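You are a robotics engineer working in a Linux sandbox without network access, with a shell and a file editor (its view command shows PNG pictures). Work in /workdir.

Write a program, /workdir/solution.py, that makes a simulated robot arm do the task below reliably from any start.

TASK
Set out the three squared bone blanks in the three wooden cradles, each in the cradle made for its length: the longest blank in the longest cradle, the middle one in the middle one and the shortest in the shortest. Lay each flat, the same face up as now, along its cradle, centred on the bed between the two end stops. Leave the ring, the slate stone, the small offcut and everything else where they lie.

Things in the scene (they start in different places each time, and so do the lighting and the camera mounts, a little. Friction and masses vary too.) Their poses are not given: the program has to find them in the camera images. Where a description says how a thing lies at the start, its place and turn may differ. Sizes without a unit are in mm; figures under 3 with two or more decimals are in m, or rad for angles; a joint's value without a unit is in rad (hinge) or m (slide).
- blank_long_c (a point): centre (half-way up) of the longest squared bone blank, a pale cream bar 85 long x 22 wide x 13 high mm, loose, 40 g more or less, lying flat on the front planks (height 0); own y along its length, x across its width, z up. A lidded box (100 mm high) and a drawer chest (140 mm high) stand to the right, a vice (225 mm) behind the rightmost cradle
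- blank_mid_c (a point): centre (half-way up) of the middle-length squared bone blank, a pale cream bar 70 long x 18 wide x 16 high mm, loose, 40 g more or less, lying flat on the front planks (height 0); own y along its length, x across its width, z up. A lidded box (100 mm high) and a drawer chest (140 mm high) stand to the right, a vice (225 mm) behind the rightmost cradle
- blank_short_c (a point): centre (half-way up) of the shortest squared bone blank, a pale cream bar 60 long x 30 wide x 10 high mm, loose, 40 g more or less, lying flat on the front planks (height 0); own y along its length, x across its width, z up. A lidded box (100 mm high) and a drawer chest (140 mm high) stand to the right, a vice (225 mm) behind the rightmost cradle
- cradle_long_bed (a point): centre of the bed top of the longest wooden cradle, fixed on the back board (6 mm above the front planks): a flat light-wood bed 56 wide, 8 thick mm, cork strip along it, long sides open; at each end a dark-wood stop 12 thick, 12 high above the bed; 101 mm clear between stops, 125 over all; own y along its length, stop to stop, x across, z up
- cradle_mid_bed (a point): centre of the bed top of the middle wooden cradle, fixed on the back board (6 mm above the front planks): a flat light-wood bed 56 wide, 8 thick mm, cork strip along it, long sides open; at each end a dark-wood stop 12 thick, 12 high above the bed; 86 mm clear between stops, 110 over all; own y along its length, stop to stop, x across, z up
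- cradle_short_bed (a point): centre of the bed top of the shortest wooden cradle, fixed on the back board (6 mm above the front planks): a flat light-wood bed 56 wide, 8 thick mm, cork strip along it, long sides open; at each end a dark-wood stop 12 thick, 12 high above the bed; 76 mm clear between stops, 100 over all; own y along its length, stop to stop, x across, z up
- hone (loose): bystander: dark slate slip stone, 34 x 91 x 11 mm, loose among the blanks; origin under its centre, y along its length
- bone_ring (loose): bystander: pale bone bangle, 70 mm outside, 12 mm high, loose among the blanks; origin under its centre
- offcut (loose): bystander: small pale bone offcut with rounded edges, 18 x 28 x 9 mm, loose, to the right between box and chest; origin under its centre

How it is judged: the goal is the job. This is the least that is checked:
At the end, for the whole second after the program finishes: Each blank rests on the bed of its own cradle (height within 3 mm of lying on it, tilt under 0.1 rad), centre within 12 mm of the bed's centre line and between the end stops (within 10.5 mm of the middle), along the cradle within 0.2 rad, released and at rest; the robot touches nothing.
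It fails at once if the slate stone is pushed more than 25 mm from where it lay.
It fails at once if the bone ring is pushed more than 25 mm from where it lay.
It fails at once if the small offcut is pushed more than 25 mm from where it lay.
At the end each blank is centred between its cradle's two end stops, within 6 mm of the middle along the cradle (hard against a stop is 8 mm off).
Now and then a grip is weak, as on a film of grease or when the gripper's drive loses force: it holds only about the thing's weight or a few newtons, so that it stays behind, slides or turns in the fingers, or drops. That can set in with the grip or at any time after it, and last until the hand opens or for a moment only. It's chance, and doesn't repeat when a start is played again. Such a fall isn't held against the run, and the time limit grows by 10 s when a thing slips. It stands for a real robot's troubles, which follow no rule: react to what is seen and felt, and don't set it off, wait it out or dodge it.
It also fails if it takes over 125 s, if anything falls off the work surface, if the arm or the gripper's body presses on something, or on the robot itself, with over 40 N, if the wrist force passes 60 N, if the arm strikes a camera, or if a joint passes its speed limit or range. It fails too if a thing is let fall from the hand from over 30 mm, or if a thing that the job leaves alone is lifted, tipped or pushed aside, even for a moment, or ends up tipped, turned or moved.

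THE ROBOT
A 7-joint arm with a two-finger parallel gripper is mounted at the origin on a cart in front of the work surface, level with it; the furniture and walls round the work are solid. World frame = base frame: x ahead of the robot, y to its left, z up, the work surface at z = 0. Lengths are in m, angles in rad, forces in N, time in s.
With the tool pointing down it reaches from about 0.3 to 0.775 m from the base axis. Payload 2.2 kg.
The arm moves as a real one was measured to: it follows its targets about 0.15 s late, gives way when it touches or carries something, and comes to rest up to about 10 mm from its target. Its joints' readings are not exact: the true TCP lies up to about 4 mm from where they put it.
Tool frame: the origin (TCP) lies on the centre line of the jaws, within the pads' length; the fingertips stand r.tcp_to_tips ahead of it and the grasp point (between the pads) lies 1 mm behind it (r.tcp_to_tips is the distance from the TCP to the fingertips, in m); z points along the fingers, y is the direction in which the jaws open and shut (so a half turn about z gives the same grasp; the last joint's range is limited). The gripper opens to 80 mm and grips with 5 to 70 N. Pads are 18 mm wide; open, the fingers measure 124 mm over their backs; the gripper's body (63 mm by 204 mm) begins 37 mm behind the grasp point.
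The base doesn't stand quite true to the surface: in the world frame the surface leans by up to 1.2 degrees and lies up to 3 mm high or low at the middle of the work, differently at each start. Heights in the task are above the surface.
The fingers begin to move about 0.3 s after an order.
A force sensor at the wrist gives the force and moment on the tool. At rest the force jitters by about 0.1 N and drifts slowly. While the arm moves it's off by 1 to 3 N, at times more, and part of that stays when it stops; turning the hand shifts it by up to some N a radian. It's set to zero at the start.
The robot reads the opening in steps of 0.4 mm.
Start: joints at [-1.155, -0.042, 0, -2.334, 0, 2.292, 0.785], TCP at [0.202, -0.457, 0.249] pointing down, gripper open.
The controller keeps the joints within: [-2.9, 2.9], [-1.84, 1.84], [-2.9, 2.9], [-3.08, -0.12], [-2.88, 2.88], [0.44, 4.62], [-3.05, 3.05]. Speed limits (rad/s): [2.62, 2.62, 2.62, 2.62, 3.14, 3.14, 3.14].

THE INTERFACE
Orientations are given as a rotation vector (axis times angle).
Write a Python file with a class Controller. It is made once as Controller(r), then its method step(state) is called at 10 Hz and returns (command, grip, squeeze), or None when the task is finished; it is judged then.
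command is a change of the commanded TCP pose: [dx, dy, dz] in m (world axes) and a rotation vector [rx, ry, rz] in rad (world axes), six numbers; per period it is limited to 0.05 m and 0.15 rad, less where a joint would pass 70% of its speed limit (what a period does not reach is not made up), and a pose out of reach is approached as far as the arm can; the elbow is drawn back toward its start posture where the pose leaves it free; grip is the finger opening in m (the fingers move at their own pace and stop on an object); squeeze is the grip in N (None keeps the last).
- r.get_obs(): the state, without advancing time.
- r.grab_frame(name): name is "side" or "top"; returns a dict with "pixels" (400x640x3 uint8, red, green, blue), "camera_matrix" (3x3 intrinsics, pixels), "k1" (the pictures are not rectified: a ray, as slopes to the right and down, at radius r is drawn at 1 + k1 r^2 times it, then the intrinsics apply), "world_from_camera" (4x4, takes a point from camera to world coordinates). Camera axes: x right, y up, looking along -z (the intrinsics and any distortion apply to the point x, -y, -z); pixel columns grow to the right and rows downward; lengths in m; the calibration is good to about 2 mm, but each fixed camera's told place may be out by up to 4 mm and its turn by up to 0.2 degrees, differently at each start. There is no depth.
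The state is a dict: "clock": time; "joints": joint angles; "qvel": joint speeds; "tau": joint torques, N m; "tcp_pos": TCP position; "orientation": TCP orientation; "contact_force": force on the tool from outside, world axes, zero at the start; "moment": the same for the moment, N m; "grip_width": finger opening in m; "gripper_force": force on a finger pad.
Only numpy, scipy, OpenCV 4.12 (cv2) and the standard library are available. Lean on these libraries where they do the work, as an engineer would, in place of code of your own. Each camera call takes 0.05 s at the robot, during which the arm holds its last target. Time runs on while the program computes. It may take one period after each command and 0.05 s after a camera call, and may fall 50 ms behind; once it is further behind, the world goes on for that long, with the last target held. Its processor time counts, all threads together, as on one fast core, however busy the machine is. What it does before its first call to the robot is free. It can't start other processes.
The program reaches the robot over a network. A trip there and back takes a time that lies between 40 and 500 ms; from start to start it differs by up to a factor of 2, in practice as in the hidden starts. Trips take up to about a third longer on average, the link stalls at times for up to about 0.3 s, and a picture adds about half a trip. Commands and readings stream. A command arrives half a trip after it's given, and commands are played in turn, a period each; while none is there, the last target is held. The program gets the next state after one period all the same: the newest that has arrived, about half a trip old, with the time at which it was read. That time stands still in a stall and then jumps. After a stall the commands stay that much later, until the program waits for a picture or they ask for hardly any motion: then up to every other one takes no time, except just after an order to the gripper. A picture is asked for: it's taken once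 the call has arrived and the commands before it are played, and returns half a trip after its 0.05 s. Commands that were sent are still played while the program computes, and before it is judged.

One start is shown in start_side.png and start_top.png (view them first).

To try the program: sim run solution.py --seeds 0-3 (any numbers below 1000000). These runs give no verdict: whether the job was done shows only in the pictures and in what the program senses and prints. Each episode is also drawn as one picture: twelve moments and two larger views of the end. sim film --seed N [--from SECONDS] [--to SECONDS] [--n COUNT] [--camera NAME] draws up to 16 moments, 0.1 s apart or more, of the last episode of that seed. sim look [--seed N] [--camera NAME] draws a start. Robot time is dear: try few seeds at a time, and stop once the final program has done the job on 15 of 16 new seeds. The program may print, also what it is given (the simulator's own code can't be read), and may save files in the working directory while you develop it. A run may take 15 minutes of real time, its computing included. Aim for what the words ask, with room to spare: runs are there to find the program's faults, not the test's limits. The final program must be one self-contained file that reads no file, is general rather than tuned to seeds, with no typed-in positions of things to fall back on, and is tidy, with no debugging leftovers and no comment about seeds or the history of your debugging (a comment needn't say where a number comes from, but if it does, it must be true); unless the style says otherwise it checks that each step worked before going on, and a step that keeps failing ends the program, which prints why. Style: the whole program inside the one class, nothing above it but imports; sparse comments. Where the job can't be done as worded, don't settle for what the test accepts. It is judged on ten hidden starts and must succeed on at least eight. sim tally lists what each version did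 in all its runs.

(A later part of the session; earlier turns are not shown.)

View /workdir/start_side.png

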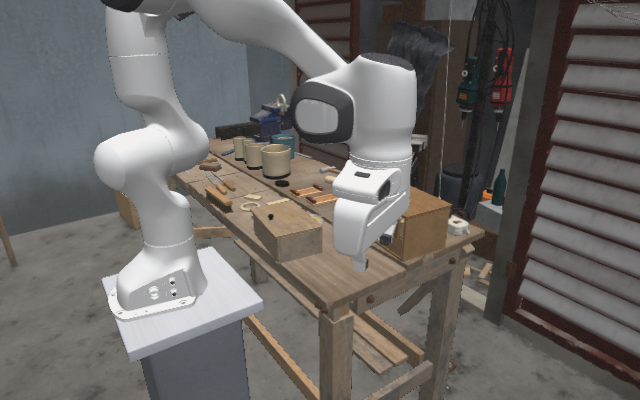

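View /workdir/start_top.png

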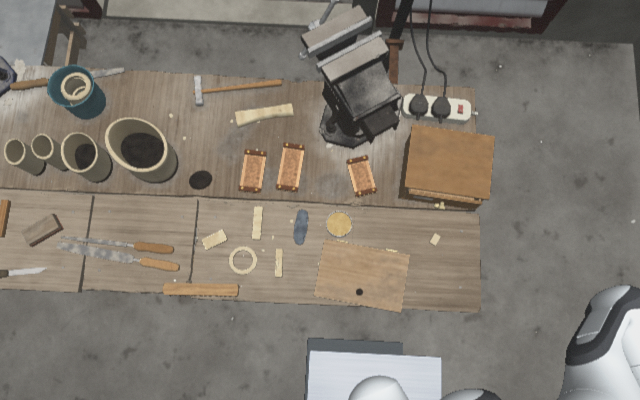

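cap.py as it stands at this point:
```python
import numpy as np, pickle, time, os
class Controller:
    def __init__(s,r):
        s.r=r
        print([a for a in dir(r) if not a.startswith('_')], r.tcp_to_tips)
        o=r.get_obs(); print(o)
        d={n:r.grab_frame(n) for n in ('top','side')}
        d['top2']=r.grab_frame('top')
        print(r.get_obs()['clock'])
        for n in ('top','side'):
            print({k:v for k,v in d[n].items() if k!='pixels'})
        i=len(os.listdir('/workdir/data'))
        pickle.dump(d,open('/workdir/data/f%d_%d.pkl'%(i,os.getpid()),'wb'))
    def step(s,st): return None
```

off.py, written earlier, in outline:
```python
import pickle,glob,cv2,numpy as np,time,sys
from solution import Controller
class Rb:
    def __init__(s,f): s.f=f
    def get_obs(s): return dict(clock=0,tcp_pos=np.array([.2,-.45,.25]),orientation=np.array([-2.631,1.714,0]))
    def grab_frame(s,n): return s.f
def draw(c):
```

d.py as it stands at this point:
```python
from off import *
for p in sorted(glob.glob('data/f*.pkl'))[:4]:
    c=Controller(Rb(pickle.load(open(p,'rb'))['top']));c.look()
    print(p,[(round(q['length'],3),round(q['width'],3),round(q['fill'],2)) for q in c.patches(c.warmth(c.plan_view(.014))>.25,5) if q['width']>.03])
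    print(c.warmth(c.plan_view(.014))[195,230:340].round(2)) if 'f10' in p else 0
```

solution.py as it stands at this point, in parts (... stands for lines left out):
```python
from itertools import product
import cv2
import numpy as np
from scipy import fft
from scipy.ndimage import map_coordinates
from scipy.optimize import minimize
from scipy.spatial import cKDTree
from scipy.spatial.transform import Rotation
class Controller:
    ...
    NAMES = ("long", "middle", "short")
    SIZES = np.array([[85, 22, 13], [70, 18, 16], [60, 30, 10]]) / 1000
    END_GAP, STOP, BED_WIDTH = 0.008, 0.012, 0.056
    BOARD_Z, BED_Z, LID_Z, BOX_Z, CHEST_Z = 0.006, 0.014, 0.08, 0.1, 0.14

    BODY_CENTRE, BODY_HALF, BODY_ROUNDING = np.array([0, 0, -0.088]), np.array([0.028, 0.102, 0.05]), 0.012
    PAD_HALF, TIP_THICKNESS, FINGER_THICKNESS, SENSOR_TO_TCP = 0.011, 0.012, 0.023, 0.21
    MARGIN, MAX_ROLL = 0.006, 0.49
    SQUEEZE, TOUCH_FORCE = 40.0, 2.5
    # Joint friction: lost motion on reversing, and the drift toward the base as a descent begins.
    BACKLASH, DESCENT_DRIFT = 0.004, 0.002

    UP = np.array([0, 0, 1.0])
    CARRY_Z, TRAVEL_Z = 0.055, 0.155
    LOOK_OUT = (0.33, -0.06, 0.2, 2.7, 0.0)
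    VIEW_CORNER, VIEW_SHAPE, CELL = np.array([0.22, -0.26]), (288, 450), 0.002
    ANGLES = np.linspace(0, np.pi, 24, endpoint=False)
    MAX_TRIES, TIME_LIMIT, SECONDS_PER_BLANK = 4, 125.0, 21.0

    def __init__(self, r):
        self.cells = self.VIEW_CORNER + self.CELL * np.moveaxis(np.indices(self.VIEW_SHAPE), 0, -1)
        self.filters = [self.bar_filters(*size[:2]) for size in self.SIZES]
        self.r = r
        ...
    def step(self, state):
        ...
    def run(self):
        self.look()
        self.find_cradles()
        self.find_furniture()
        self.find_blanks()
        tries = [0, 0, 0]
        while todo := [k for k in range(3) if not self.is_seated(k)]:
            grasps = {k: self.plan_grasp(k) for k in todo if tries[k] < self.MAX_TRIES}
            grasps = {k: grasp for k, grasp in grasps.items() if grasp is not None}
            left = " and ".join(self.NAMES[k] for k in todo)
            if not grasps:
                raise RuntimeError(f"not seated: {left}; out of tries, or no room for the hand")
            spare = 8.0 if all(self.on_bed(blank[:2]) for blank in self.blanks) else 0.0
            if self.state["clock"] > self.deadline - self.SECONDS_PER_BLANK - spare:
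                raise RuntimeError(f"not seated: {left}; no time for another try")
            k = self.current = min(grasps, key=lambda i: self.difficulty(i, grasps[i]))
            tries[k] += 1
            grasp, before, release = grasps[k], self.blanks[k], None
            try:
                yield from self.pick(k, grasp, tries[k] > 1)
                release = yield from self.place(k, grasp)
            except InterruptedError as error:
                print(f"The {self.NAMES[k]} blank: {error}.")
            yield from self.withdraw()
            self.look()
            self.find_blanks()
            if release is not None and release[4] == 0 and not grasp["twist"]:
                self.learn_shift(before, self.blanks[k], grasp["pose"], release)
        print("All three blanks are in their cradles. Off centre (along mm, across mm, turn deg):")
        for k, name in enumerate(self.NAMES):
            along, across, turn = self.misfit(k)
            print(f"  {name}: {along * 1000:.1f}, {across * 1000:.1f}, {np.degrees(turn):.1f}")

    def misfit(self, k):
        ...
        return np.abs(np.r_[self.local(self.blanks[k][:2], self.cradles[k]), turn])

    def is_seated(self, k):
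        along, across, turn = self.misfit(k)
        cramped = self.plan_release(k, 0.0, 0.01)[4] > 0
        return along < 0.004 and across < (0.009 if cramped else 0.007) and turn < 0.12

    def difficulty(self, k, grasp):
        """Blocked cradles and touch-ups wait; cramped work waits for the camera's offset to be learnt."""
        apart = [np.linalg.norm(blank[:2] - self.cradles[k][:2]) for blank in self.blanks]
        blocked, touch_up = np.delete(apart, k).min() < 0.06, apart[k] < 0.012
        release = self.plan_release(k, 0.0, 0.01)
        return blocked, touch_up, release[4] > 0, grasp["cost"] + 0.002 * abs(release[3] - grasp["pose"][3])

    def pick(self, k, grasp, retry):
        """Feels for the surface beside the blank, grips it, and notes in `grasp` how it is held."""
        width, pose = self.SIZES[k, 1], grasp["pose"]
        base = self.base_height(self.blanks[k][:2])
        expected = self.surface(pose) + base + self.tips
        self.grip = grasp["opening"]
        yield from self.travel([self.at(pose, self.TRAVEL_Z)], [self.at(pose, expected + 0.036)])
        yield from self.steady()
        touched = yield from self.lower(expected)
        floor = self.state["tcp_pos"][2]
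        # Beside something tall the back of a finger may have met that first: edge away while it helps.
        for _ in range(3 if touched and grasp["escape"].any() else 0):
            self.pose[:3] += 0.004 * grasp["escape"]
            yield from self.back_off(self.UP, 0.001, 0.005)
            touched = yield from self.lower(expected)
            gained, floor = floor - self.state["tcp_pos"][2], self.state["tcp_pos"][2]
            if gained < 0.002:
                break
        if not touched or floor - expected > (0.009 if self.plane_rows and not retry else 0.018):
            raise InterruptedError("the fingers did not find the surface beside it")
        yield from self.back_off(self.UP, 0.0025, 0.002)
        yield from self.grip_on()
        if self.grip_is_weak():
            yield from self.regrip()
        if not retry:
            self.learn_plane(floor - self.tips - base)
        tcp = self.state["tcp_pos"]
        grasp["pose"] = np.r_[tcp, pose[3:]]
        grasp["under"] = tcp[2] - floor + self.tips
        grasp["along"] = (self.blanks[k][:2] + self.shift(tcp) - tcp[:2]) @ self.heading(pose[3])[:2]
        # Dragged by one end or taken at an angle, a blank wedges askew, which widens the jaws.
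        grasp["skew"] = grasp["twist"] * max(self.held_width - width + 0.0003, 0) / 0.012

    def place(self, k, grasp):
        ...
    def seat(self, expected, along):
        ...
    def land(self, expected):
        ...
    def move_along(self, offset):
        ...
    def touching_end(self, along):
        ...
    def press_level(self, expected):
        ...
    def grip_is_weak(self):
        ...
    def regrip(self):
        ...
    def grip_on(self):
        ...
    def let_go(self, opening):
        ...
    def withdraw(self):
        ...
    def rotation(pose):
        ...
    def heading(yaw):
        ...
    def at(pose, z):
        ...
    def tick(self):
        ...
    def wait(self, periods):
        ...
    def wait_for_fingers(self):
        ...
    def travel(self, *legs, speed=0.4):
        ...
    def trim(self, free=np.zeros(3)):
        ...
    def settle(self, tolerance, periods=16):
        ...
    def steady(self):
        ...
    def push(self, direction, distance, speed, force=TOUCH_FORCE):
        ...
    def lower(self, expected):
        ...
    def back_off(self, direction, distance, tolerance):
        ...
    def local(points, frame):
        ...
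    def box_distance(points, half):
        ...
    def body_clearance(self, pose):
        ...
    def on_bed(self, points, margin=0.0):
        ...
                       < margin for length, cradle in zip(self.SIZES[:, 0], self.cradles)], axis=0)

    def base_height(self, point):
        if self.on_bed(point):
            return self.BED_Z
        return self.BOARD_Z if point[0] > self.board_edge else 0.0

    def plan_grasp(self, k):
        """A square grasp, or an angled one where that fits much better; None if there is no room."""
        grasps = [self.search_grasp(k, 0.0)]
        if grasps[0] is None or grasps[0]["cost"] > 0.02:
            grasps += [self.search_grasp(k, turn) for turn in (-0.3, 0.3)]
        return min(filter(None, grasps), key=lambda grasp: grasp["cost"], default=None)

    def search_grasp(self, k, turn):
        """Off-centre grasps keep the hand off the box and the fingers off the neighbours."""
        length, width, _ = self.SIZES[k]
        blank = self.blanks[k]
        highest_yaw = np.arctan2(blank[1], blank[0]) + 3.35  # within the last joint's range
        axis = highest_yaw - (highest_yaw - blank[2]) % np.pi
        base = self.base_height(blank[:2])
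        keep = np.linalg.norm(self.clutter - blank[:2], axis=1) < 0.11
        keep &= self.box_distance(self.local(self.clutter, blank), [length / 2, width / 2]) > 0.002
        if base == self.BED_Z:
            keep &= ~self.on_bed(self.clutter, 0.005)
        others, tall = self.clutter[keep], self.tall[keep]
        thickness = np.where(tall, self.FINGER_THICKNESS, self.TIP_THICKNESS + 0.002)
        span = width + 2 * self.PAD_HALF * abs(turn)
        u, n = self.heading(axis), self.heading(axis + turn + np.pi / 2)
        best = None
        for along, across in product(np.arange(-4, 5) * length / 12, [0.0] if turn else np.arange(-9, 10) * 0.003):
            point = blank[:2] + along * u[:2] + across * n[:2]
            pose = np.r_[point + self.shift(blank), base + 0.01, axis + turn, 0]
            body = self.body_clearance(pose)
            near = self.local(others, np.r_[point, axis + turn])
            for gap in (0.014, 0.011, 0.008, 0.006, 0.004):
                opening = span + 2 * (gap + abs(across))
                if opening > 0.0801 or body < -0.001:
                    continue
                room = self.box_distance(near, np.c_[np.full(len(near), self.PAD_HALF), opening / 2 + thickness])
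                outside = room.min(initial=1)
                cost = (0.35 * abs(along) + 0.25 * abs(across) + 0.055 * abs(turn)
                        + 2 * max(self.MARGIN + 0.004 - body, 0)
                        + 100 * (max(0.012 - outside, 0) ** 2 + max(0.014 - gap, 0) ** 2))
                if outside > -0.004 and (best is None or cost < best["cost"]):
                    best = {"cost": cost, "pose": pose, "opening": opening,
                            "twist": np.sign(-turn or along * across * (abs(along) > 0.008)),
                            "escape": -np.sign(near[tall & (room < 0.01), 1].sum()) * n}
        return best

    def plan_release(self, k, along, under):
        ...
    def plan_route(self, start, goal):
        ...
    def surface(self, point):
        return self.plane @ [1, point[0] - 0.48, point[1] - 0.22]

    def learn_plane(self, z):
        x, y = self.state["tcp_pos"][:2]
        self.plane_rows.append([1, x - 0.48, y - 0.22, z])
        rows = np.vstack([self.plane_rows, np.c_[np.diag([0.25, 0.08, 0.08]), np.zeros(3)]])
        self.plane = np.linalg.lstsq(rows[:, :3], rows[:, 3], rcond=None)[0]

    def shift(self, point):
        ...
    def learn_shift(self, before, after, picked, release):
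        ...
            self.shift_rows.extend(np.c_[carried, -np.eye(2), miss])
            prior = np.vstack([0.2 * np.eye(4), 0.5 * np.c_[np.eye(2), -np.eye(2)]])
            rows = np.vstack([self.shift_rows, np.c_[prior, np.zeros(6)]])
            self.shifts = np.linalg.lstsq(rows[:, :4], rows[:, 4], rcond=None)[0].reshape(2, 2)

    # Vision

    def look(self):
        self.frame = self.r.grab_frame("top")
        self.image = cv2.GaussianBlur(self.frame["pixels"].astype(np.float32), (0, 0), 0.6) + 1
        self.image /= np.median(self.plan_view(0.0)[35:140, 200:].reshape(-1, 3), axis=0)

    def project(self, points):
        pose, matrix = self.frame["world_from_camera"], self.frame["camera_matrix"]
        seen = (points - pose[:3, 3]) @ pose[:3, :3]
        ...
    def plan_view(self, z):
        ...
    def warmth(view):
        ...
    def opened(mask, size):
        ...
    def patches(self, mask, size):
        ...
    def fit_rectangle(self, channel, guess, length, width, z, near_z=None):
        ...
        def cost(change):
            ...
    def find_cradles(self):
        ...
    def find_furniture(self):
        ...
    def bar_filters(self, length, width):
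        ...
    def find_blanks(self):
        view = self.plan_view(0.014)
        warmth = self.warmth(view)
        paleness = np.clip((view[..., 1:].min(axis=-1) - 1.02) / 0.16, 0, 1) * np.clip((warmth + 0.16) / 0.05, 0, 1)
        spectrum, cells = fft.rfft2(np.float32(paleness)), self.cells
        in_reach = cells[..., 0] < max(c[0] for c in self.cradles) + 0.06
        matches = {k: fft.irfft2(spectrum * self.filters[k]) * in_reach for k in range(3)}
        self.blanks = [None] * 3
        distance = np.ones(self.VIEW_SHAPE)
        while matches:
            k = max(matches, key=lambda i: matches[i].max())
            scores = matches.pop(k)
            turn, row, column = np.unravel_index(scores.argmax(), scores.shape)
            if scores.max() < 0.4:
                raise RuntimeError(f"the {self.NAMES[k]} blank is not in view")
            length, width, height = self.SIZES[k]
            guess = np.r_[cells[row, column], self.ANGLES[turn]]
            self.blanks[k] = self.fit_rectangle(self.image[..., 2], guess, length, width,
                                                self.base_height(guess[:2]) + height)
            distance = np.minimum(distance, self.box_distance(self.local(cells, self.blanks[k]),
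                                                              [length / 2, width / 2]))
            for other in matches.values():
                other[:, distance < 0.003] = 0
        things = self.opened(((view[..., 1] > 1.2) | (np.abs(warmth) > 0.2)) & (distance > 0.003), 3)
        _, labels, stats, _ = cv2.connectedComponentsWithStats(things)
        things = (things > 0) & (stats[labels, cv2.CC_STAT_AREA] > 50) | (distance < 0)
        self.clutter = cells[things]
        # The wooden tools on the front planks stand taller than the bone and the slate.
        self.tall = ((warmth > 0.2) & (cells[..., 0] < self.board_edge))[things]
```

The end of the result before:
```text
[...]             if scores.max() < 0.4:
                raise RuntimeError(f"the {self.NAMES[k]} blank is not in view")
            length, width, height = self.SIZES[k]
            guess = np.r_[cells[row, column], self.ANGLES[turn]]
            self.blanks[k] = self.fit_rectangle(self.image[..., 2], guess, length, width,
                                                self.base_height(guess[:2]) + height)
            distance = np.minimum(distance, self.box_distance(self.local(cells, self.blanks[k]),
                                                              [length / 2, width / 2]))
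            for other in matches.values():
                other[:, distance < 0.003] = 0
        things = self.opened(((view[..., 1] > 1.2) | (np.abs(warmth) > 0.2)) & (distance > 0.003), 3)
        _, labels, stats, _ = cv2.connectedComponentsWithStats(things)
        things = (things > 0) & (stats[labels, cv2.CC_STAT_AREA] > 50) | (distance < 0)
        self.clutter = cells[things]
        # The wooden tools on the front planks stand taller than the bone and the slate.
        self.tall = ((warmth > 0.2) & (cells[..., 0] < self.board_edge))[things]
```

```bash
cd /workdir; python3 - <<'E'
exec(open('ed.py').read())
rep("return self.plane @ [1, point[0] - 0.48, point[1] - 0.22]","return self.plane @ np.r_[1, point[:2] - self.WORK_MIDDLE]")
rep('''        x, y = self.state["tcp_pos"][:2]
        self.plane_rows.append([1, x - 0.48, y - 0.22, z])
''','''        """Fits the surface's height and lean, both kept small, to the places touched."""
        self.plane_rows.append(np.r_[1, self.state["tcp_pos"][:2] - self.WORK_MIDDLE, z])
''')
rep("    LOOK_OUT = (0.33, -0.06, 0.2, 2.7, 0.0)\n","    LOOK_OUT = (0.33, -0.06, 0.2, 2.7, 0.0)\n    WORK_MIDDLE = np.array([0.48, 0.22])\n")
rep("    def look(self):\n",'    def look(self):\n        """Takes a picture, scaled so that the front planks are a neutral 1."""\n')
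save()
E
md5sum solution.py; sim run solution.py --seeds 1000-1007
```

```text
c3323213fb3853b44ef36945fb405207  solution.py
seed 1000: ran (77.72 s, 1.12 s of it while the program computed)
  peaks (forces smoothed over 0.04 s; joint_speed as a share of its limit): {'wrist_N': 12.31, 'joint_speed': 0.52}
  printed:
    All three blanks are in their cradles. Off centre (along mm, across mm, turn deg):
      long: 0.6, 1.5, 0.5
      middle: 0.4, 4.0, 3.2
      short: 2.2, 0.1, 0.0
seed 1001: ran (75.13 s, 0.95 s of it while the program computed)
  peaks (forces smoothed over 0.04 s; joint_speed as a share of its limit): {'wrist_N': 13.66, 'joint_speed': 0.45}
  printed:
    All three blanks are in their cradles. Off centre (along mm, across mm, turn deg):
      long: 1.1, 5.5, 1.4
      middle: 0.8, 1.6, 1.0
      short: 0.4, 0.1, 0.4
seed 1002: ran (88.93 s, 1.48 s of it while the program computed)
  peaks (forces smoothed over 0.04 s; joint_speed as a share of its limit): {'wrist_N': 15.7, 'joint_speed': 0.49}
  printed:
    The short blank: it slipped from the fingers.
    All three blanks are in their cradles. Off centre (along mm, across mm, turn deg):
      long: 1.0, 3.6, 0.6
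      middle: 1.2, 0.1, 0.1
      short: 1.3, 0.3, 0.6
seed 1003: ran (72.23 s, 1.23 s of it while the program computed)
  peaks (forces smoothed over 0.04 s; joint_speed as a share of its limit): {'wrist_N': 10.25, 'joint_speed': 0.51}
  printed:
    All three blanks are in their cradles. Off centre (along mm, across mm, turn deg):
      long: 1.0, 5.0, 0.6
      middle: 1.7, 1.4, 1.0
      short: 0.9, 0.1, 1.8
seed 1004: ran (74.29 s, 0.77 s of it while the program computed)
  peaks (forces smoothed over 0.04 s; joint_speed as a share of its limit): {'wrist_N': 7.99, 'joint_speed': 0.54}
  printed:
    All three blanks are in their cradles. Off centre (along mm, across mm, turn deg):
      long: 2.0, 0.2, 0.4
      middle: 0.8, 1.7, 0.0
      short: 0.2, 4.4, 0.8
seed 1005: ran (53.26 s, 0.67 s of it while the program computed)
  peaks (forces smoothed over 0.04 s; joint_speed as a share of its limit): {'wrist_N': 9.74, 'joint_speed': 0.52}
  printed:
    Stopped: not seated: long; out of tries, or no room for the hand
seed 1006: ran (89.29 s, 0.97 s of it while the program computed)
  peaks (forces smoothed over 0.04 s; joint_speed as a share of its limit): {'wrist_N': 9.6, 'joint_speed': 0.53}
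  printed:
    The long blank: it slipped from the fingers.
    All three blanks are in their cradles. Off centre (along mm, across mm, turn deg):
      long: 0.5, 3.2, 1.5
      middle: 1.5, 1.3, 0.5
      short: 1.1, 0.5, 0.6
seed 1007: ran (74.15 s, 1.08 s of it while the program computed)
  peaks (forces smoothed over 0.04 s; joint_speed as a share of its limit): {'wrist_N': 10.93, 'joint_speed': 0.49}
  printed:
    All three blanks are in their cradles. Off centre (along mm, across mm, turn deg):
      long: 0.7, 1.3, 0.0
      middle: 1.1, 1.4, 0.5
      short: 0.1, 0.9, 0.5
seed 1000 drawn, picture: /workdir/pics/film_47_1000.png
seed 1001 drawn, picture: /workdir/pics/film_47_1001.png
seed 1002 drawn, picture: /workdir/pics/film_47_1002.png
seed 1003 drawn, picture: /workdir/pics/film_47_1003.png
seed 1004 drawn, picture: /workdir/pics/film_47_1004.png
seed 1005 drawn, picture: /workdir/pics/film_47_1005.png
seed 1006 drawn, picture: /workdir/pics/film_47_1006.png
seed 1007 drawn, picture: /workdir/pics/film_47_1007.png
8 run
```

View /workdir/pics/film_47_1005.png

```bash
cd /workdir; mkdir -p old; mv data/f* old/; sim run cap.py --seeds 1005 >/dev/null; mv data/f* f1005.pkl; mv old/* data/; cat > d.py <<'E'
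from off import *
c=Controller(Rb(pickle.load(open('f1005.pkl','rb'))['top']));c.look();c.find_cradles();c.find_furniture();c.find_blanks();print(np.array(c.blanks),c.furniture[c.furniture[:,0]<.45].max(0))
for k in range(3): print(c.plan_grasp(k))
E
python3 d.py
```

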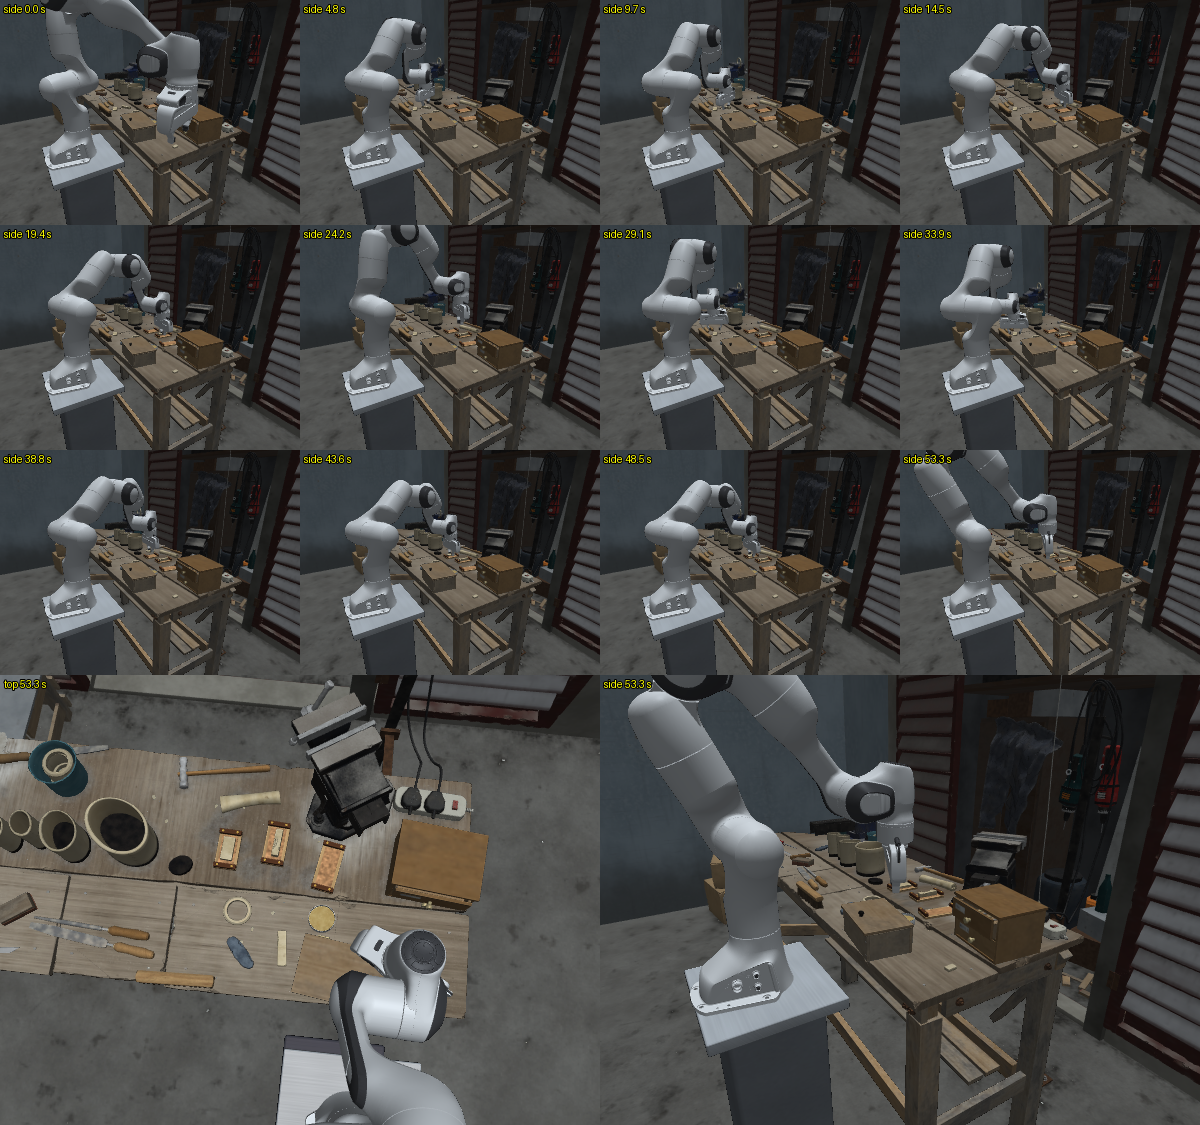

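```text
[[ 0.379  0.185  0.113]
 [ 0.446  0.428 -1.031]
 [ 0.365  0.445  1.111]] [0.414 0.151 0.1  ]
None
{'cost': np.float64(0.0), 'pose': array([0.446, 0.428, 0.01 , 2.111, 0.   ]), 'opening': np.float64(0.046), 'twist': np.float64(0.0), 'escape': array([ 0.,  0., -0.])}
{'cost': np.float64(1.0328575221073657e-07), 'pose': array([0.365, 0.445, 0.01 , 1.111, 0.   ]), 'opening': np.float64(0.057999999999999996), 'twist': np.float64(0.0), 'escape': array([ 0., -0., -0.])}
```

```bash
cd /workdir; python3 - <<'E'
exec(open('ed.py').read())
blk("            grasps = {k: self.plan_grasp","            left =",'''            plans = {k: self.plan_move(k) for k in todo if tries[k] < self.MAX_TRIES}
            plans = {k: plan for k, plan in plans.items() if plan is not None}
''')
rep("if not grasps:","if not plans:")
blk("            k = self.current =","            except Interr",'''            k = self.current = min(plans, key=lambda i: self.difficulty(i, plans[i]))
            tries[k] += 1
            plan, before, release = plans[k], self.blanks[k], None
            try:
                if "slide" in plan:
                    yield from self.slide_clear(k, plan)
                else:
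                    yield from self.pick(k, plan, tries[k] > 1)
                    release = yield from self.place(k, plan)
''')
rep('''not grasp["twist"]:
                self.learn_shift(before, self.blanks[k], grasp["pose"], release)''','''not plan["twist"]:
                self.learn_shift(before, self.blanks[k], plan["pose"], release)''')
rep("def difficulty(self, k, grasp)","def difficulty(self, k, plan)")
rep('grasp["cost"] + 0.002 * abs(release[3] - grasp["pose"][3])','plan["cost"] + 0.002 * abs(release[3] - plan["pose"][3])')
rep("    def pick(self",'''    def slide_clear(self, k, plan):
        """Draws a blank away from the box under the closed fingertips."""
        pose = plan["pose"]
        expected = self.surface(pose) + self.SIZES[k, 2] + self.tips
        self.grip = 0.0
        yield from self.travel([self.at(pose, self.TRAVEL_Z)], [self.at(pose, expected + 0.03)])
        yield from self.steady()
        if not (yield from self.lower(expected)) or abs(self.state["tcp_pos"][2] - expected) > 0.012:
            raise InterruptedError("the fingertips did not find its top")
        periods = int(np.linalg.norm(plan["slide"]) / 0.003)
        for i in range(periods + self.lag):
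            if i < periods:
                self.pose[:2] += plan["slide"] / periods
            self.pose[2] += 0.0001 * (self.state["contact_force"][2] - self.rest_force[2] - self.SLIDE_FORCE)
            self.trim(self.UP)
            yield from self.wait(1)

    def pick(self''')
rep("SQUEEZE, TOUCH_FORCE = 40.0, 2.5","SQUEEZE, TOUCH_FORCE, SLIDE_FORCE = 40.0, 2.5, 7.0")
blk("    def plan_grasp","        others, tall =",'''    def plan_move(self, k):
        """A square grasp if it fits, else an angled one or a slide; None if there is no room."""
        blank = self.blanks[k]
        plans = [self.plan_grasp(k, blank, 0.0)]
        if plans[0] is None or plans[0]["cost"] > 0.02:
            plans += [self.plan_grasp(k, blank, turn) for turn in (-0.3, 0.3)]
            if self.base_height(blank[:2]) == 0:
                plans.append(self.plan_slide(k))
        return min(filter(None, plans), key=lambda plan: plan["cost"], default=None)

    def distance_to_blank(self, k, points, blank):
        return self.box_distance(self.local(points, blank), self.SIZES[k, :2] / 2)

    @staticmethod
    def reachable_yaw(point, angle):
        """The yaw along `angle` that keeps the last joint within its range."""
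        highest = np.arctan2(point[1], point[0]) + 3.35
        return highest - (highest - angle) % np.pi

    def plan_slide(self, k):
        """Where to press on the blank, and a free way to a place where it can be grasped."""
        blank = self.blanks[k]
        others = self.clutter[self.distance_to_blank(k, self.clutter, blank) > 0.002]
        others = np.vstack([others, self.furniture[:, :2]])
        others = others[np.linalg.norm(others - blank[:2], axis=1) < 0.17]
        room = min(self.distance_to_blank(k, others, blank).min(initial=1) - 0.001, 0.015)
        best = None
        slides = product((-0.025, 0, 0.025, 0.05, 0.075), (0, 0.025, 0.05, 0.075))
        for slide in sorted(map(np.array, slides), key=np.linalg.norm)[1:]:
            way = np.linspace(blank, blank + np.r_[slide, 0], 6)
            if way[-1, 0] + self.SIZES[k, 0] / 2 > self.board_edge or any(
                    self.distance_to_blank(k, others, p).min(initial=1) < room for p in way):
                continue
            grasp = self.plan_grasp(k, way[-1], 0.0)
            if grasp is not None and (best is None or grasp["cost"] < best[0]):
                best = grasp["cost"], slide
                if grasp["cost"] < 0.004:
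                    break
        if best is None:
            return None
        presses = []
        for along, angle in product((0, -0.25, 0.25), self.ANGLES):
            point = blank[:2] + self.shift(blank) + along * self.SIZES[k, 0] * self.heading(blank[2])[:2]
            pose = np.r_[point, 0.02, self.reachable_yaw(blank, angle), 0]
            body = min(self.body_clearance(pose + np.r_[t * best[1], 0, 0, 0]) for t in (0, 0.5, 1))
            presses.append((min(body, 0.02) - 0.02 * abs(along), pose))
        body, pose = max(presses, key=lambda press: press[0])
        return {"cost": 0.025, "pose": pose, "slide": best[1]} if body > -0.002 else None

    def plan_grasp(self, k, blank, turn):
        """Off-centre grasps keep the hand off the box and the fingers off the neighbours."""
        length, width, _ = self.SIZES[k]
        axis = self.reachable_yaw(blank, blank[2])
        base = self.base_height(blank[:2])
        keep = np.linalg.norm(self.clutter - blank[:2], axis=1) < 0.11
        keep &= self.distance_to_blank(k, self.clutter, self.blanks[k]) > 0.002
        if base == self.BED_Z:
            keep &= ~self.on_bed(self.clutter, 0.005)
''')
rep('''            distance = np.minimum(distance, self.box_distance(self.local(cells, self.blanks[k]),
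                                                              [length / 2, width / 2]))
''','''            distance = np.minimum(distance, self.distance_to_blank(k, cells, self.blanks[k]))
''')
save()
E
sed -i 's/c.plan_grasp(k)/c.plan_move(k)/' d.py off.py mc.py; python3 d.py
cat > mc2.py <<'E'
from off import *
c=Controller(Rb(pickle.load(open('f1005.pkl','rb'))['top']));c.look();c.find_cradles();c.find_furniture();c.find_blanks()
keep=c.distance_to_blank(0,c.clutter,c.blanks[0])>.002; c.clutter=c.clutter[keep];c.tall=c.tall[keep]
T=[]
for k in (0,2):
  for x in (.44,.41,.38,.34):
    row=[]
    for y in (.22,.2,.18):
        r=''
        for a in np.linspace(0,np.pi,8,endpoint=False):
            c.blanks[k]=np.array([x,y,a])
            if c.distance_to_blank(k,c.furniture[:,:2],c.blanks[k]).min()<.008: r+='-'; continue
            t=time.time(); g=c.plan_move(k); T.append(time.time()-t); r+='X' if g is None else 's' if 'slide' in g else 'g'
        row.append(r)
    print(k,x,row)
print(max(T))
E
python3 mc2.py; cat solution.py tail.py > dev.py;  sed -i 's/^VERB=False/VERB=True/' dev.py; sim run dev.py --seeds 1005
```

```text
[[ 0.379  0.185  0.113]
 [ 0.446  0.428 -1.031]
 [ 0.365  0.445  1.111]] [0.414 0.151 0.1  ]
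{'cost': 0.025, 'pose': array([0.379, 0.185, 0.02 , 1.44 , 0.   ]), 'slide': array([0.075, 0.   ])}
{'cost': np.float64(0.0), 'pose': array([0.446, 0.428, 0.01 , 2.111, 0.   ]), 'opening': np.float64(0.046), 'twist': np.float64(0.0), 'escape': array([ 0.,  0., -0.])}
{'cost': np.float64(1.0328575221073657e-07), 'pose': array([0.365, 0.445, 0.01 , 1.111, 0.   ]), 'opening': np.float64(0.057999999999999996), 'twist': np.float64(0.0), 'escape': array([ 0., -0., -0.])}
0 0.44 ['gggggggg', 'ggggggsg', 'ggggggss']
0 0.41 ['gggggggg', 'sgggggss', 'sg----ss']
0 0.38 ['sggggggs', 'sgggggss', 'ss----ss']
0 0.34 ['ssgggggs', 'ssggggss', 's------s']
2 0.44 ['gggggggs', 'ggggggsg', 'ggggggss']
2 0.41 ['gggggggs', 'sgggggss', 'sgggggss']
2 0.38 ['sggggggs', 'ssggggss', 'ssggggss']
2 0.34 ['ssgggggX', 'ssggggss', 'ss-----s']
1.0918707847595215
seed 1005: ran (89.22 s, 2.54 s of it while the program computed)
  peaks (forces smoothed over 0.04 s; joint_speed as a share of its limit): {'wrist_N': 11.36, 'joint_speed': 0.52}
  printed:
    0.0 look [[-223.0, 52.2, 16.7], [-203.8, 185.1, -54.9], [-247.3, 91.0, 65.7]] shift [0. 0. 0. 0.] lag 6
    11.1 1 cost 0.0 open 46 along -0.3 under 8.7 width 17.8 twist 0 skew 0.0 esc 0
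    25.5 look [[-222.9, 52.2, 16.7], [1.7, -3.9, -0.5], [-247.3, 91.0, 65.4]] shift [0. 0. 0. 0.] lag 5
    36.5 2 cost 0.0 open 58 along -0.9 under 9.0 width 29.5 twist 0 skew 0.0 esc 0
    52.0 look [[-223.0, 52.1, 16.8], [1.7, -3.8, -0.4], [2.4, -0.5, -0.8]] shift [1.4 4.1 2.2 3.8] lag 5
    65.0 look [[-150.3, 65.8, 16.5], [1.7, -3.8, -0.4], [2.4, -0.5, -0.9]] shift [4.3 3.9 4.3 3.9] lag 6
    73.4 0 cost 0.0 open 50 along 0.9 under 9.1 width 21.5 twist 0 skew 0.0 esc 0
    87.3 look [[2.1, 0.3, -0.5], [1.8, -3.9, -0.6], [2.4, -0.5, -0.8]] shift [4.3 3.9 4.3 3.9] lag 6
    All three blanks are in their cradles. Off centre (along mm, across mm, turn deg):
      long: 2.1, 0.3, 0.5
      middle: 1.8, 3.9, 0.6
      short: 2.4, 0.5, 0.8
    END 87.3 [[2.1, 0.3, -0.5], [1.8, -3.9, -0.6], [2.4, -0.5, -0.8]] shift [4.4 4.2 4.  3.8] plane [ 1.9  0.9 14.6] lag 6 weak 0 q7 -2.06 maxroll 0.00
    tag 0.2075
seed 1005 drawn, picture: /workdir/pics/film_49_1005.png
1 run
```

```bash
cd /workdir; cat solution.py > sl.py; cat >> sl.py <<'E'
_D=Controller
class Controller(_D):
    def run(s):
        s.look();s.find_cradles();s.find_furniture();s.find_blanks()
        for k in (1,2):
            b=s.blanks[k]; o=np.vstack([s.clutter[s.distance_to_blank(k,s.clutter,b)>.002],s.furniture[:,:2]]); n=s.heading(b[2]+np.pi/2)[:2]*.035
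            d=max((n,-n),key=lambda d:s.distance_to_blank(k,o,b+np.r_[d,0]).min())
            yield from s.slide_clear(k,{'pose':np.r_[b[:2],.02,s.reachable_yaw(b,b[2]+np.pi/2),0],'slide':d}); z=s.state['tcp_pos'][2]
            yield from s.withdraw(); s.look(); s.find_blanks()
            print(k,'wanted',d.round(3),'got',(s.blanks[k]-b).round(3),'z',z)
        s.current=1; g=s.plan_move(1); yield from s.pick(1,g,False); print('width',s.held_width); yield from s.let_go(.04)
E
sim run sl.py --seeds 23,1004 | grep -v drawn
```

```text
seed 23: ran (33.87 s, 0.78 s of it while the program computed)
  peaks (forces smoothed over 0.04 s; joint_speed as a share of its limit): {'wrist_N': 14.85, 'joint_speed': 0.44}
  printed:
    1 wanted [0.018 0.03 ] got [0.02  0.03  0.024] z 0.026372728310783907
    2 wanted [-0.032  0.015] got [-0.035  0.016 -0.009] z 0.01823276796694969
    width 0.017766
seed 1004: ran (33.67 s, 0.92 s of it while the program computed)
  peaks (forces smoothed over 0.04 s; joint_speed as a share of its limit): {'wrist_N': 9.26, 'joint_speed': 0.44}
  printed:
    1 wanted [ 0.02  -0.029] got [ 0.02  -0.026 -0.043] z 0.02611095397438037
    2 wanted [0.001 0.035] got [0.003 0.035 0.013] z 0.021786304970063376
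    width 0.017766
2 run
```

```bash
cd /workdir; awk 'length>120' solution.py; md5sum solution.py; sim run solution.py --seeds 2000-2007 | grep -v drawn
```

```text
4b29eb24f4311efc8ee2bf86417d4a18  solution.py
seed 2000: ran (76.84 s, 1.48 s of it while the program computed)
  peaks (forces smoothed over 0.04 s; joint_speed as a share of its limit): {'wrist_N': 9.36, 'joint_speed': 0.54}
  printed:
    All three blanks are in their cradles. Off centre (along mm, across mm, turn deg):
      long: 1.0, 3.8, 0.7
      middle: 0.8, 0.0, 0.0
      short: 0.6, 3.3, 4.3
seed 2001: ran (78.68 s, 1.36 s of it while the program computed)
  peaks (forces smoothed over 0.04 s; joint_speed as a share of its limit): {'wrist_N': 10.54, 'joint_speed': 0.5}
  printed:
    All three blanks are in their cradles. Off centre (along mm, across mm, turn deg):
      long: 2.2, 2.3, 0.2
      middle: 0.8, 4.1, 0.0
      short: 0.7, 0.7, 0.4
seed 2002: ran (76.23 s, 1.6 s of it while the program computed)
  peaks (forces smoothed over 0.04 s; joint_speed as a share of its limit): {'wrist_N': 16.26, 'joint_speed': 0.53}
  printed:
    All three blanks are in their cradles. Off centre (along mm, across mm, turn deg):
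      long: 1.8, 4.6, 1.7
      middle: 1.3, 1.2, 0.5
      short: 0.2, 0.6, 0.9
seed 2003: ran (75.12 s, 1.45 s of it while the program computed)
  peaks (forces smoothed over 0.04 s; joint_speed as a share of its limit): {'wrist_N': 12.01, 'joint_speed': 0.5}
  printed:
    All three blanks are in their cradles. Off centre (along mm, across mm, turn deg):
      long: 0.6, 0.8, 0.0
      middle: 0.6, 2.3, 0.6
      short: 0.0, 0.7, 0.5
seed 2004: ran (75.54 s, 1.17 s of it while the program computed)
  peaks (forces smoothed over 0.04 s; joint_speed as a share of its limit): {'wrist_N': 11.79, 'joint_speed': 0.55}
  printed:
    All three blanks are in their cradles. Off centre (along mm, across mm, turn deg):
      long: 1.8, 4.0, 0.1
      middle: 1.8, 0.1, 2.7
      short: 0.6, 0.9, 1.1
seed 2005: ran (76.22 s, 0.91 s of it while the program computed)
  peaks (forces smoothed over 0.04 s; joint_speed as a share of its limit): {'wrist_N': 9.41, 'joint_speed': 0.51}
  printed:
    All three blanks are in their cradles. Off centre (along mm, across mm, turn deg):
      long: 0.1, 0.2, 0.3
      middle: 0.8, 0.4, 0.5
      short: 0.4, 4.8, 0.9
seed 2006: ran (77.19 s, 0.79 s of it while the program computed)
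  peaks (forces smoothed over 0.04 s; joint_speed as a share of its limit): {'wrist_N': 8.86, 'joint_speed': 0.51}
  printed:
    All three blanks are in their cradles. Off centre (along mm, across mm, turn deg):
      long: 0.8, 0.1, 0.5
      middle: 1.2, 1.7, 0.6
      short: 0.7, 0.6, 0.5
seed 2007: ran (74.69 s, 0.68 s of it while the program computed)
  peaks (forces smoothed over 0.04 s; joint_speed as a share of its limit): {'wrist_N': 10.92, 'joint_speed': 0.5}
  printed:
    All three blanks are in their cradles. Off centre (along mm, across mm, turn deg):
      long: 1.3, 3.0, 0.5
      middle: 0.6, 0.5, 0.5
      short: 0.7, 0.4, 0.2
8 run
```

```bash
cd /workdir; sim run solution.py --seeds 2008-2015 | grep -v drawn; sim tally | tail -8; sim film --seed 2000 --from 0 --to 76.8 --n 2 --camera top
```

```text
seed 2008: ran (76.08 s, 0.94 s of it while the program computed)
  peaks (forces smoothed over 0.04 s; joint_speed as a share of its limit): {'wrist_N': 13.41, 'joint_speed': 0.54}
  printed:
    All three blanks are in their cradles. Off centre (along mm, across mm, turn deg):
      long: 1.0, 0.8, 0.3
      middle: 1.5, 1.0, 0.0
      short: 0.2, 1.9, 1.2
seed 2009: ran (85.62 s, 1.84 s of it while the program computed)
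  peaks (forces smoothed over 0.04 s; joint_speed as a share of its limit): {'wrist_N': 9.0, 'joint_speed': 0.5}
  printed:
    All three blanks are in their cradles. Off centre (along mm, across mm, turn deg):
      long: 1.4, 0.4, 0.2
      middle: 1.2, 5.8, 0.1
      short: 0.5, 0.6, 0.8
seed 2010: ran (82.08 s, 0.77 s of it while the program computed)
  peaks (forces smoothed over 0.04 s; joint_speed as a share of its limit): {'wrist_N': 15.49, 'joint_speed': 0.51}
  printed:
    All three blanks are in their cradles. Off centre (along mm, across mm, turn deg):
      long: 1.1, 2.9, 1.1
      middle: 1.4, 4.9, 0.1
      short: 0.6, 2.0, 0.3
seed 2011: ran (77.92 s, 1.1 s of it while the program computed)
  peaks (forces smoothed over 0.04 s; joint_speed as a share of its limit): {'wrist_N': 11.01, 'joint_speed': 0.53}
  printed:
    All three blanks are in their cradles. Off centre (along mm, across mm, turn deg):
      long: 1.6, 0.1, 0.8
      middle: 1.5, 1.7, 0.2
      short: 0.2, 1.4, 0.2
seed 2012: ran (78.69 s, 1.54 s of it while the program computed)
  peaks (forces smoothed over 0.04 s; joint_speed as a share of its limit): {'wrist_N': 12.58, 'joint_speed': 0.53}
  printed:
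    All three blanks are in their cradles. Off centre (along mm, across mm, turn deg):
      long: 1.7, 1.1, 1.0
      middle: 1.8, 0.1, 0.1
      short: 0.7, 0.1, 1.4
seed 2013: ran (72.95 s, 1.57 s of it while the program computed)
  peaks (forces smoothed over 0.04 s; joint_speed as a share of its limit): {'wrist_N': 13.02, 'joint_speed': 0.5}
  printed:
    All three blanks are in their cradles. Off centre (along mm, across mm, turn deg):
      long: 1.2, 0.8, 0.1
      middle: 1.0, 0.3, 0.1
      short: 1.4, 2.8, 2.3
seed 2014: ran (79.23 s, 2.02 s of it while the program computed)
  peaks (forces smoothed over 0.04 s; joint_speed as a share of its limit): {'wrist_N': 13.49, 'joint_speed': 0.48}
  printed:
    All three blanks are in their cradles. Off centre (along mm, across mm, turn deg):
      long: 0.9, 0.3, 0.8
      middle: 0.9, 2.2, 1.2
      short: 0.5, 0.3, 1.2
seed 2015: ran (76.33 s, 1.2 s of it while the program computed)
  peaks (forces smoothed over 0.04 s; joint_speed as a share of its limit): {'wrist_N': 16.27, 'joint_speed': 0.51}
  printed:
    All three blanks are in their cradles. Off centre (along mm, across mm, turn deg):
      long: 0.6, 0.9, 1.1
      middle: 1.5, 1.0, 0.3
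      short: 0.7, 0.3, 0.6
8 run
version 6, dev.py: 4 runs, on seeds 0,2,5,11; peak wrist force 16 N, highest fall 0 mm, largest shift of a thing to be left alone 0 mm
version 7, dev.py: 8 runs, on seeds 11,20-26; peak wrist force 20 N, highest fall 6 mm, largest shift of a thing to be left alone 0 mm
version 8, drop.py: 4 runs, on seeds 20,22-23,26; peak wrist force 12 N, highest fall 36 mm, largest shift of a thing to be left alone 0 mm
version 9, turn.py: 1 runs, on seeds 22; peak wrist force 12 N, highest fall 0 mm, largest shift of a thing to be left alone 0 mm
version 10, solution.py: 8 runs, on seeds 1000-1007; peak wrist force 16 N, highest fall 4 mm, largest shift of a thing to be left alone 0 mm
version 11, dev.py: 1 runs, on seeds 1005; peak wrist force 11 N, highest fall 0 mm, largest shift of a thing to be left alone 0 mm
version 12, sl.py: 2 runs, on seeds 23,1004; peak wrist force 15 N, highest fall 0 mm, largest shift of a thing to be left alone 0 mm
version 13, solution.py as it stands: 16 runs, on seeds 2000-2015; peak wrist force 16 N, highest fall 3 mm, largest shift of a thing to be left alone 0 mm
picture: /workdir/pics/part_1_2000.png
```

```bash
cd /workdir && md5sum solution.py && sim tally | tail -15; ls pics | grep -E '_20[01][0-9]\.png'; python3 -c "
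import cv2,glob,numpy as np
fs=sorted(glob.glob('pics/film_*_20[01][0-9].png'),key=lambda f:f[-8:])
print(len(fs),cv2.imread(fs[0]).shape)
t=[cv2.imread(f)[675:1125,0:600] for f in fs][:16]
cv2.imwrite('ends.png',np.vstack([np.hstack(t[i:i+4]) for i in range(0,16,4)]))
"
```

View /workdir/ends.png

```text
4b29eb24f4311efc8ee2bf86417d4a18  solution.py
versions 1-1: 13 runs
version 2, exp.py: 1 runs, on seeds 3; peak wrist force 12 N, highest fall 0 mm, largest shift of a thing to be left alone 0 mm
version 3, dev.py: 2 runs, on seeds 0,10; peak wrist force 15 N, highest fall 3 mm, largest shift of a thing to be left alone 0 mm
version 4, dev.py: 6 runs, on seeds 0-2,4-5,11; peak wrist force 20 N, highest fall 3 mm, largest shift of a thing to be left alone 0 mm
version 5, probe.py: 1 runs, on seeds 10; peak wrist force 14 N, highest fall 0 mm, largest shift of a thing to be left alone 0 mm
version 6, dev.py: 4 runs, on seeds 0,2,5,11; peak wrist force 16 N, highest fall 0 mm, largest shift of a thing to be left alone 0 mm
version 7, dev.py: 8 runs, on seeds 11,20-26; peak wrist force 20 N, highest fall 6 mm, largest shift of a thing to be left alone 0 mm
version 8, drop.py: 4 runs, on seeds 20,22-23,26; peak wrist force 12 N, highest fall 36 mm, largest shift of a thing to be left alone 0 mm
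version 9, turn.py: 1 runs, on seeds 22; peak wrist force 12 N, highest fall 0 mm, largest shift of a thing to be left alone 0 mm
version 10, solution.py: 8 runs, on seeds 1000-1007; peak wrist force 16 N, highest fall 4 mm, largest shift of a thing to be left alone 0 mm
version 11, dev.py: 1 runs, on seeds 1005; peak wrist force 11 N, highest fall 0 mm, largest shift of a thing to be left alone 0 mm
version 12, sl.py: 2 runs, on seeds 23,1004; peak wrist force 15 N, highest fall 0 mm, largest shift of a thing to be left alone 0 mm
version 13, solution.py as it stands: 16 runs, on seeds 2000-2015; peak wrist force 16 N, highest fall 3 mm, largest shift of a thing to be left alone 0 mm
film_59_2000.png
film_59_2001.png
film_59_2002.png
film_59_2003.png
film_59_2004.png
film_59_2005.png
film_59_2006.png
film_59_2007.png
film_67_2008.png
film_67_2009.png
film_67_2010.png
film_67_2011.png
film_67_2012.png
film_67_2013.png
film_67_2014.png
film_67_2015.png
part_1_2000.png
16 (1125, 1200, 3)
```

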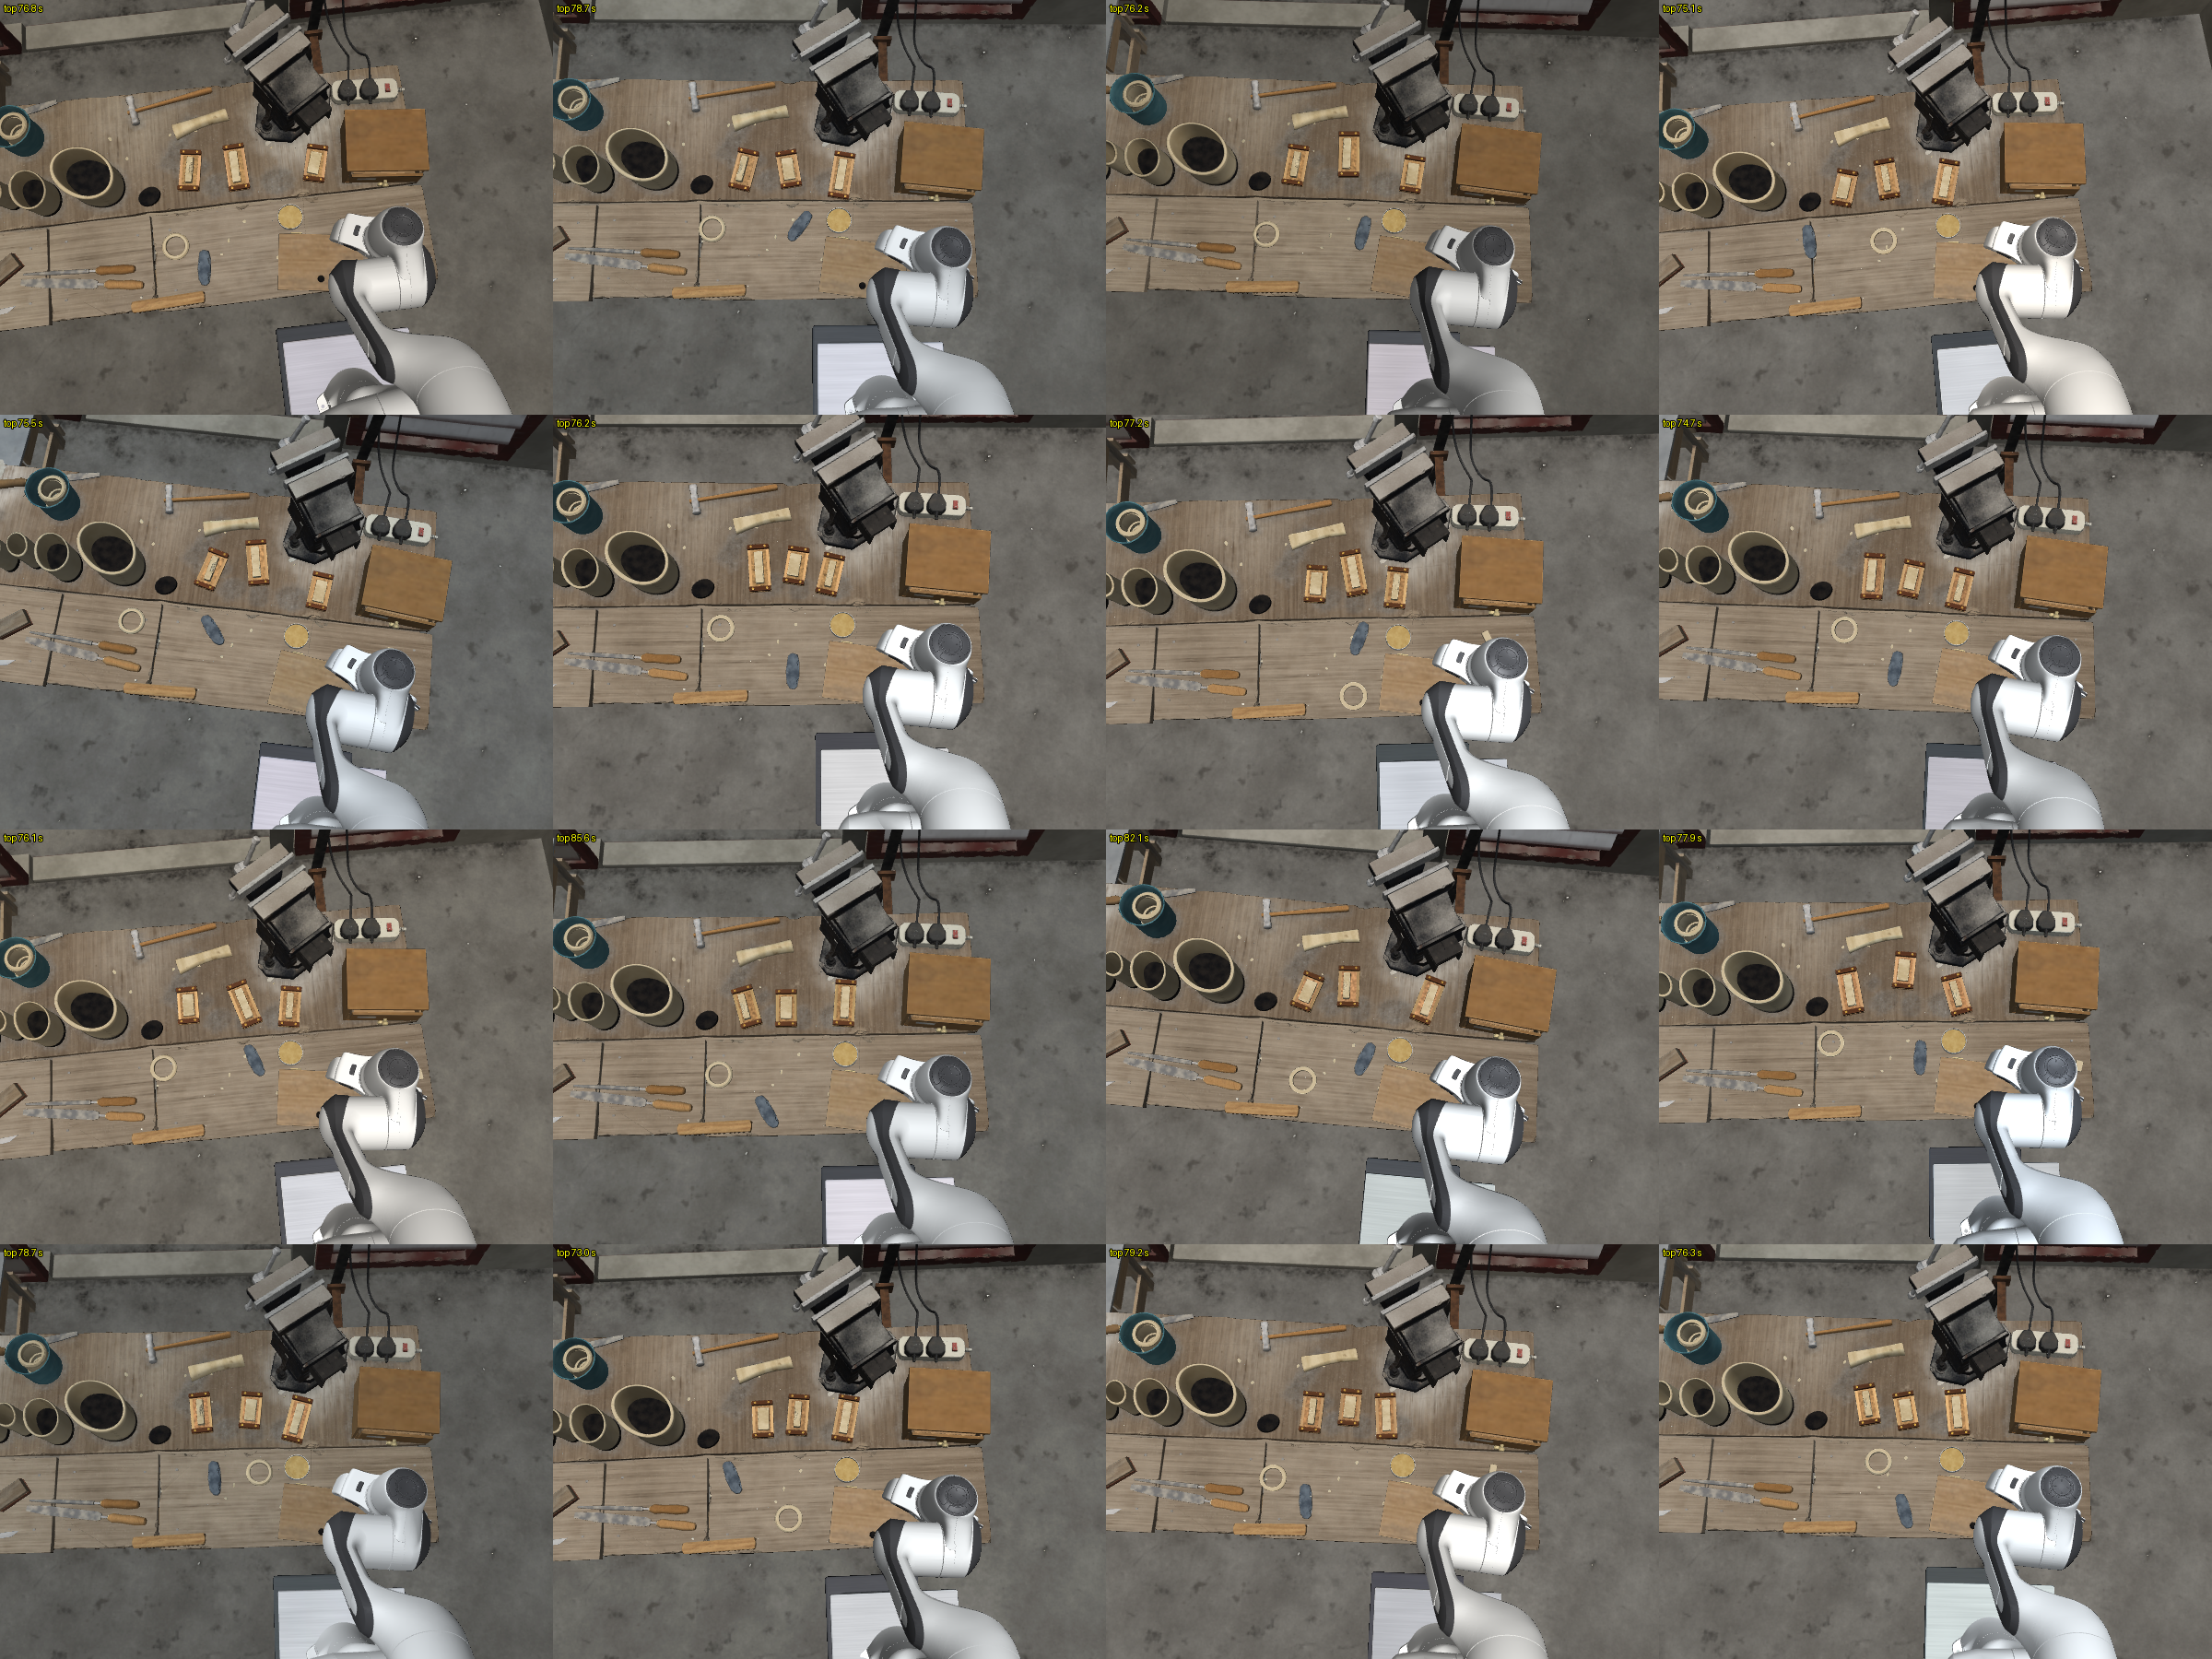

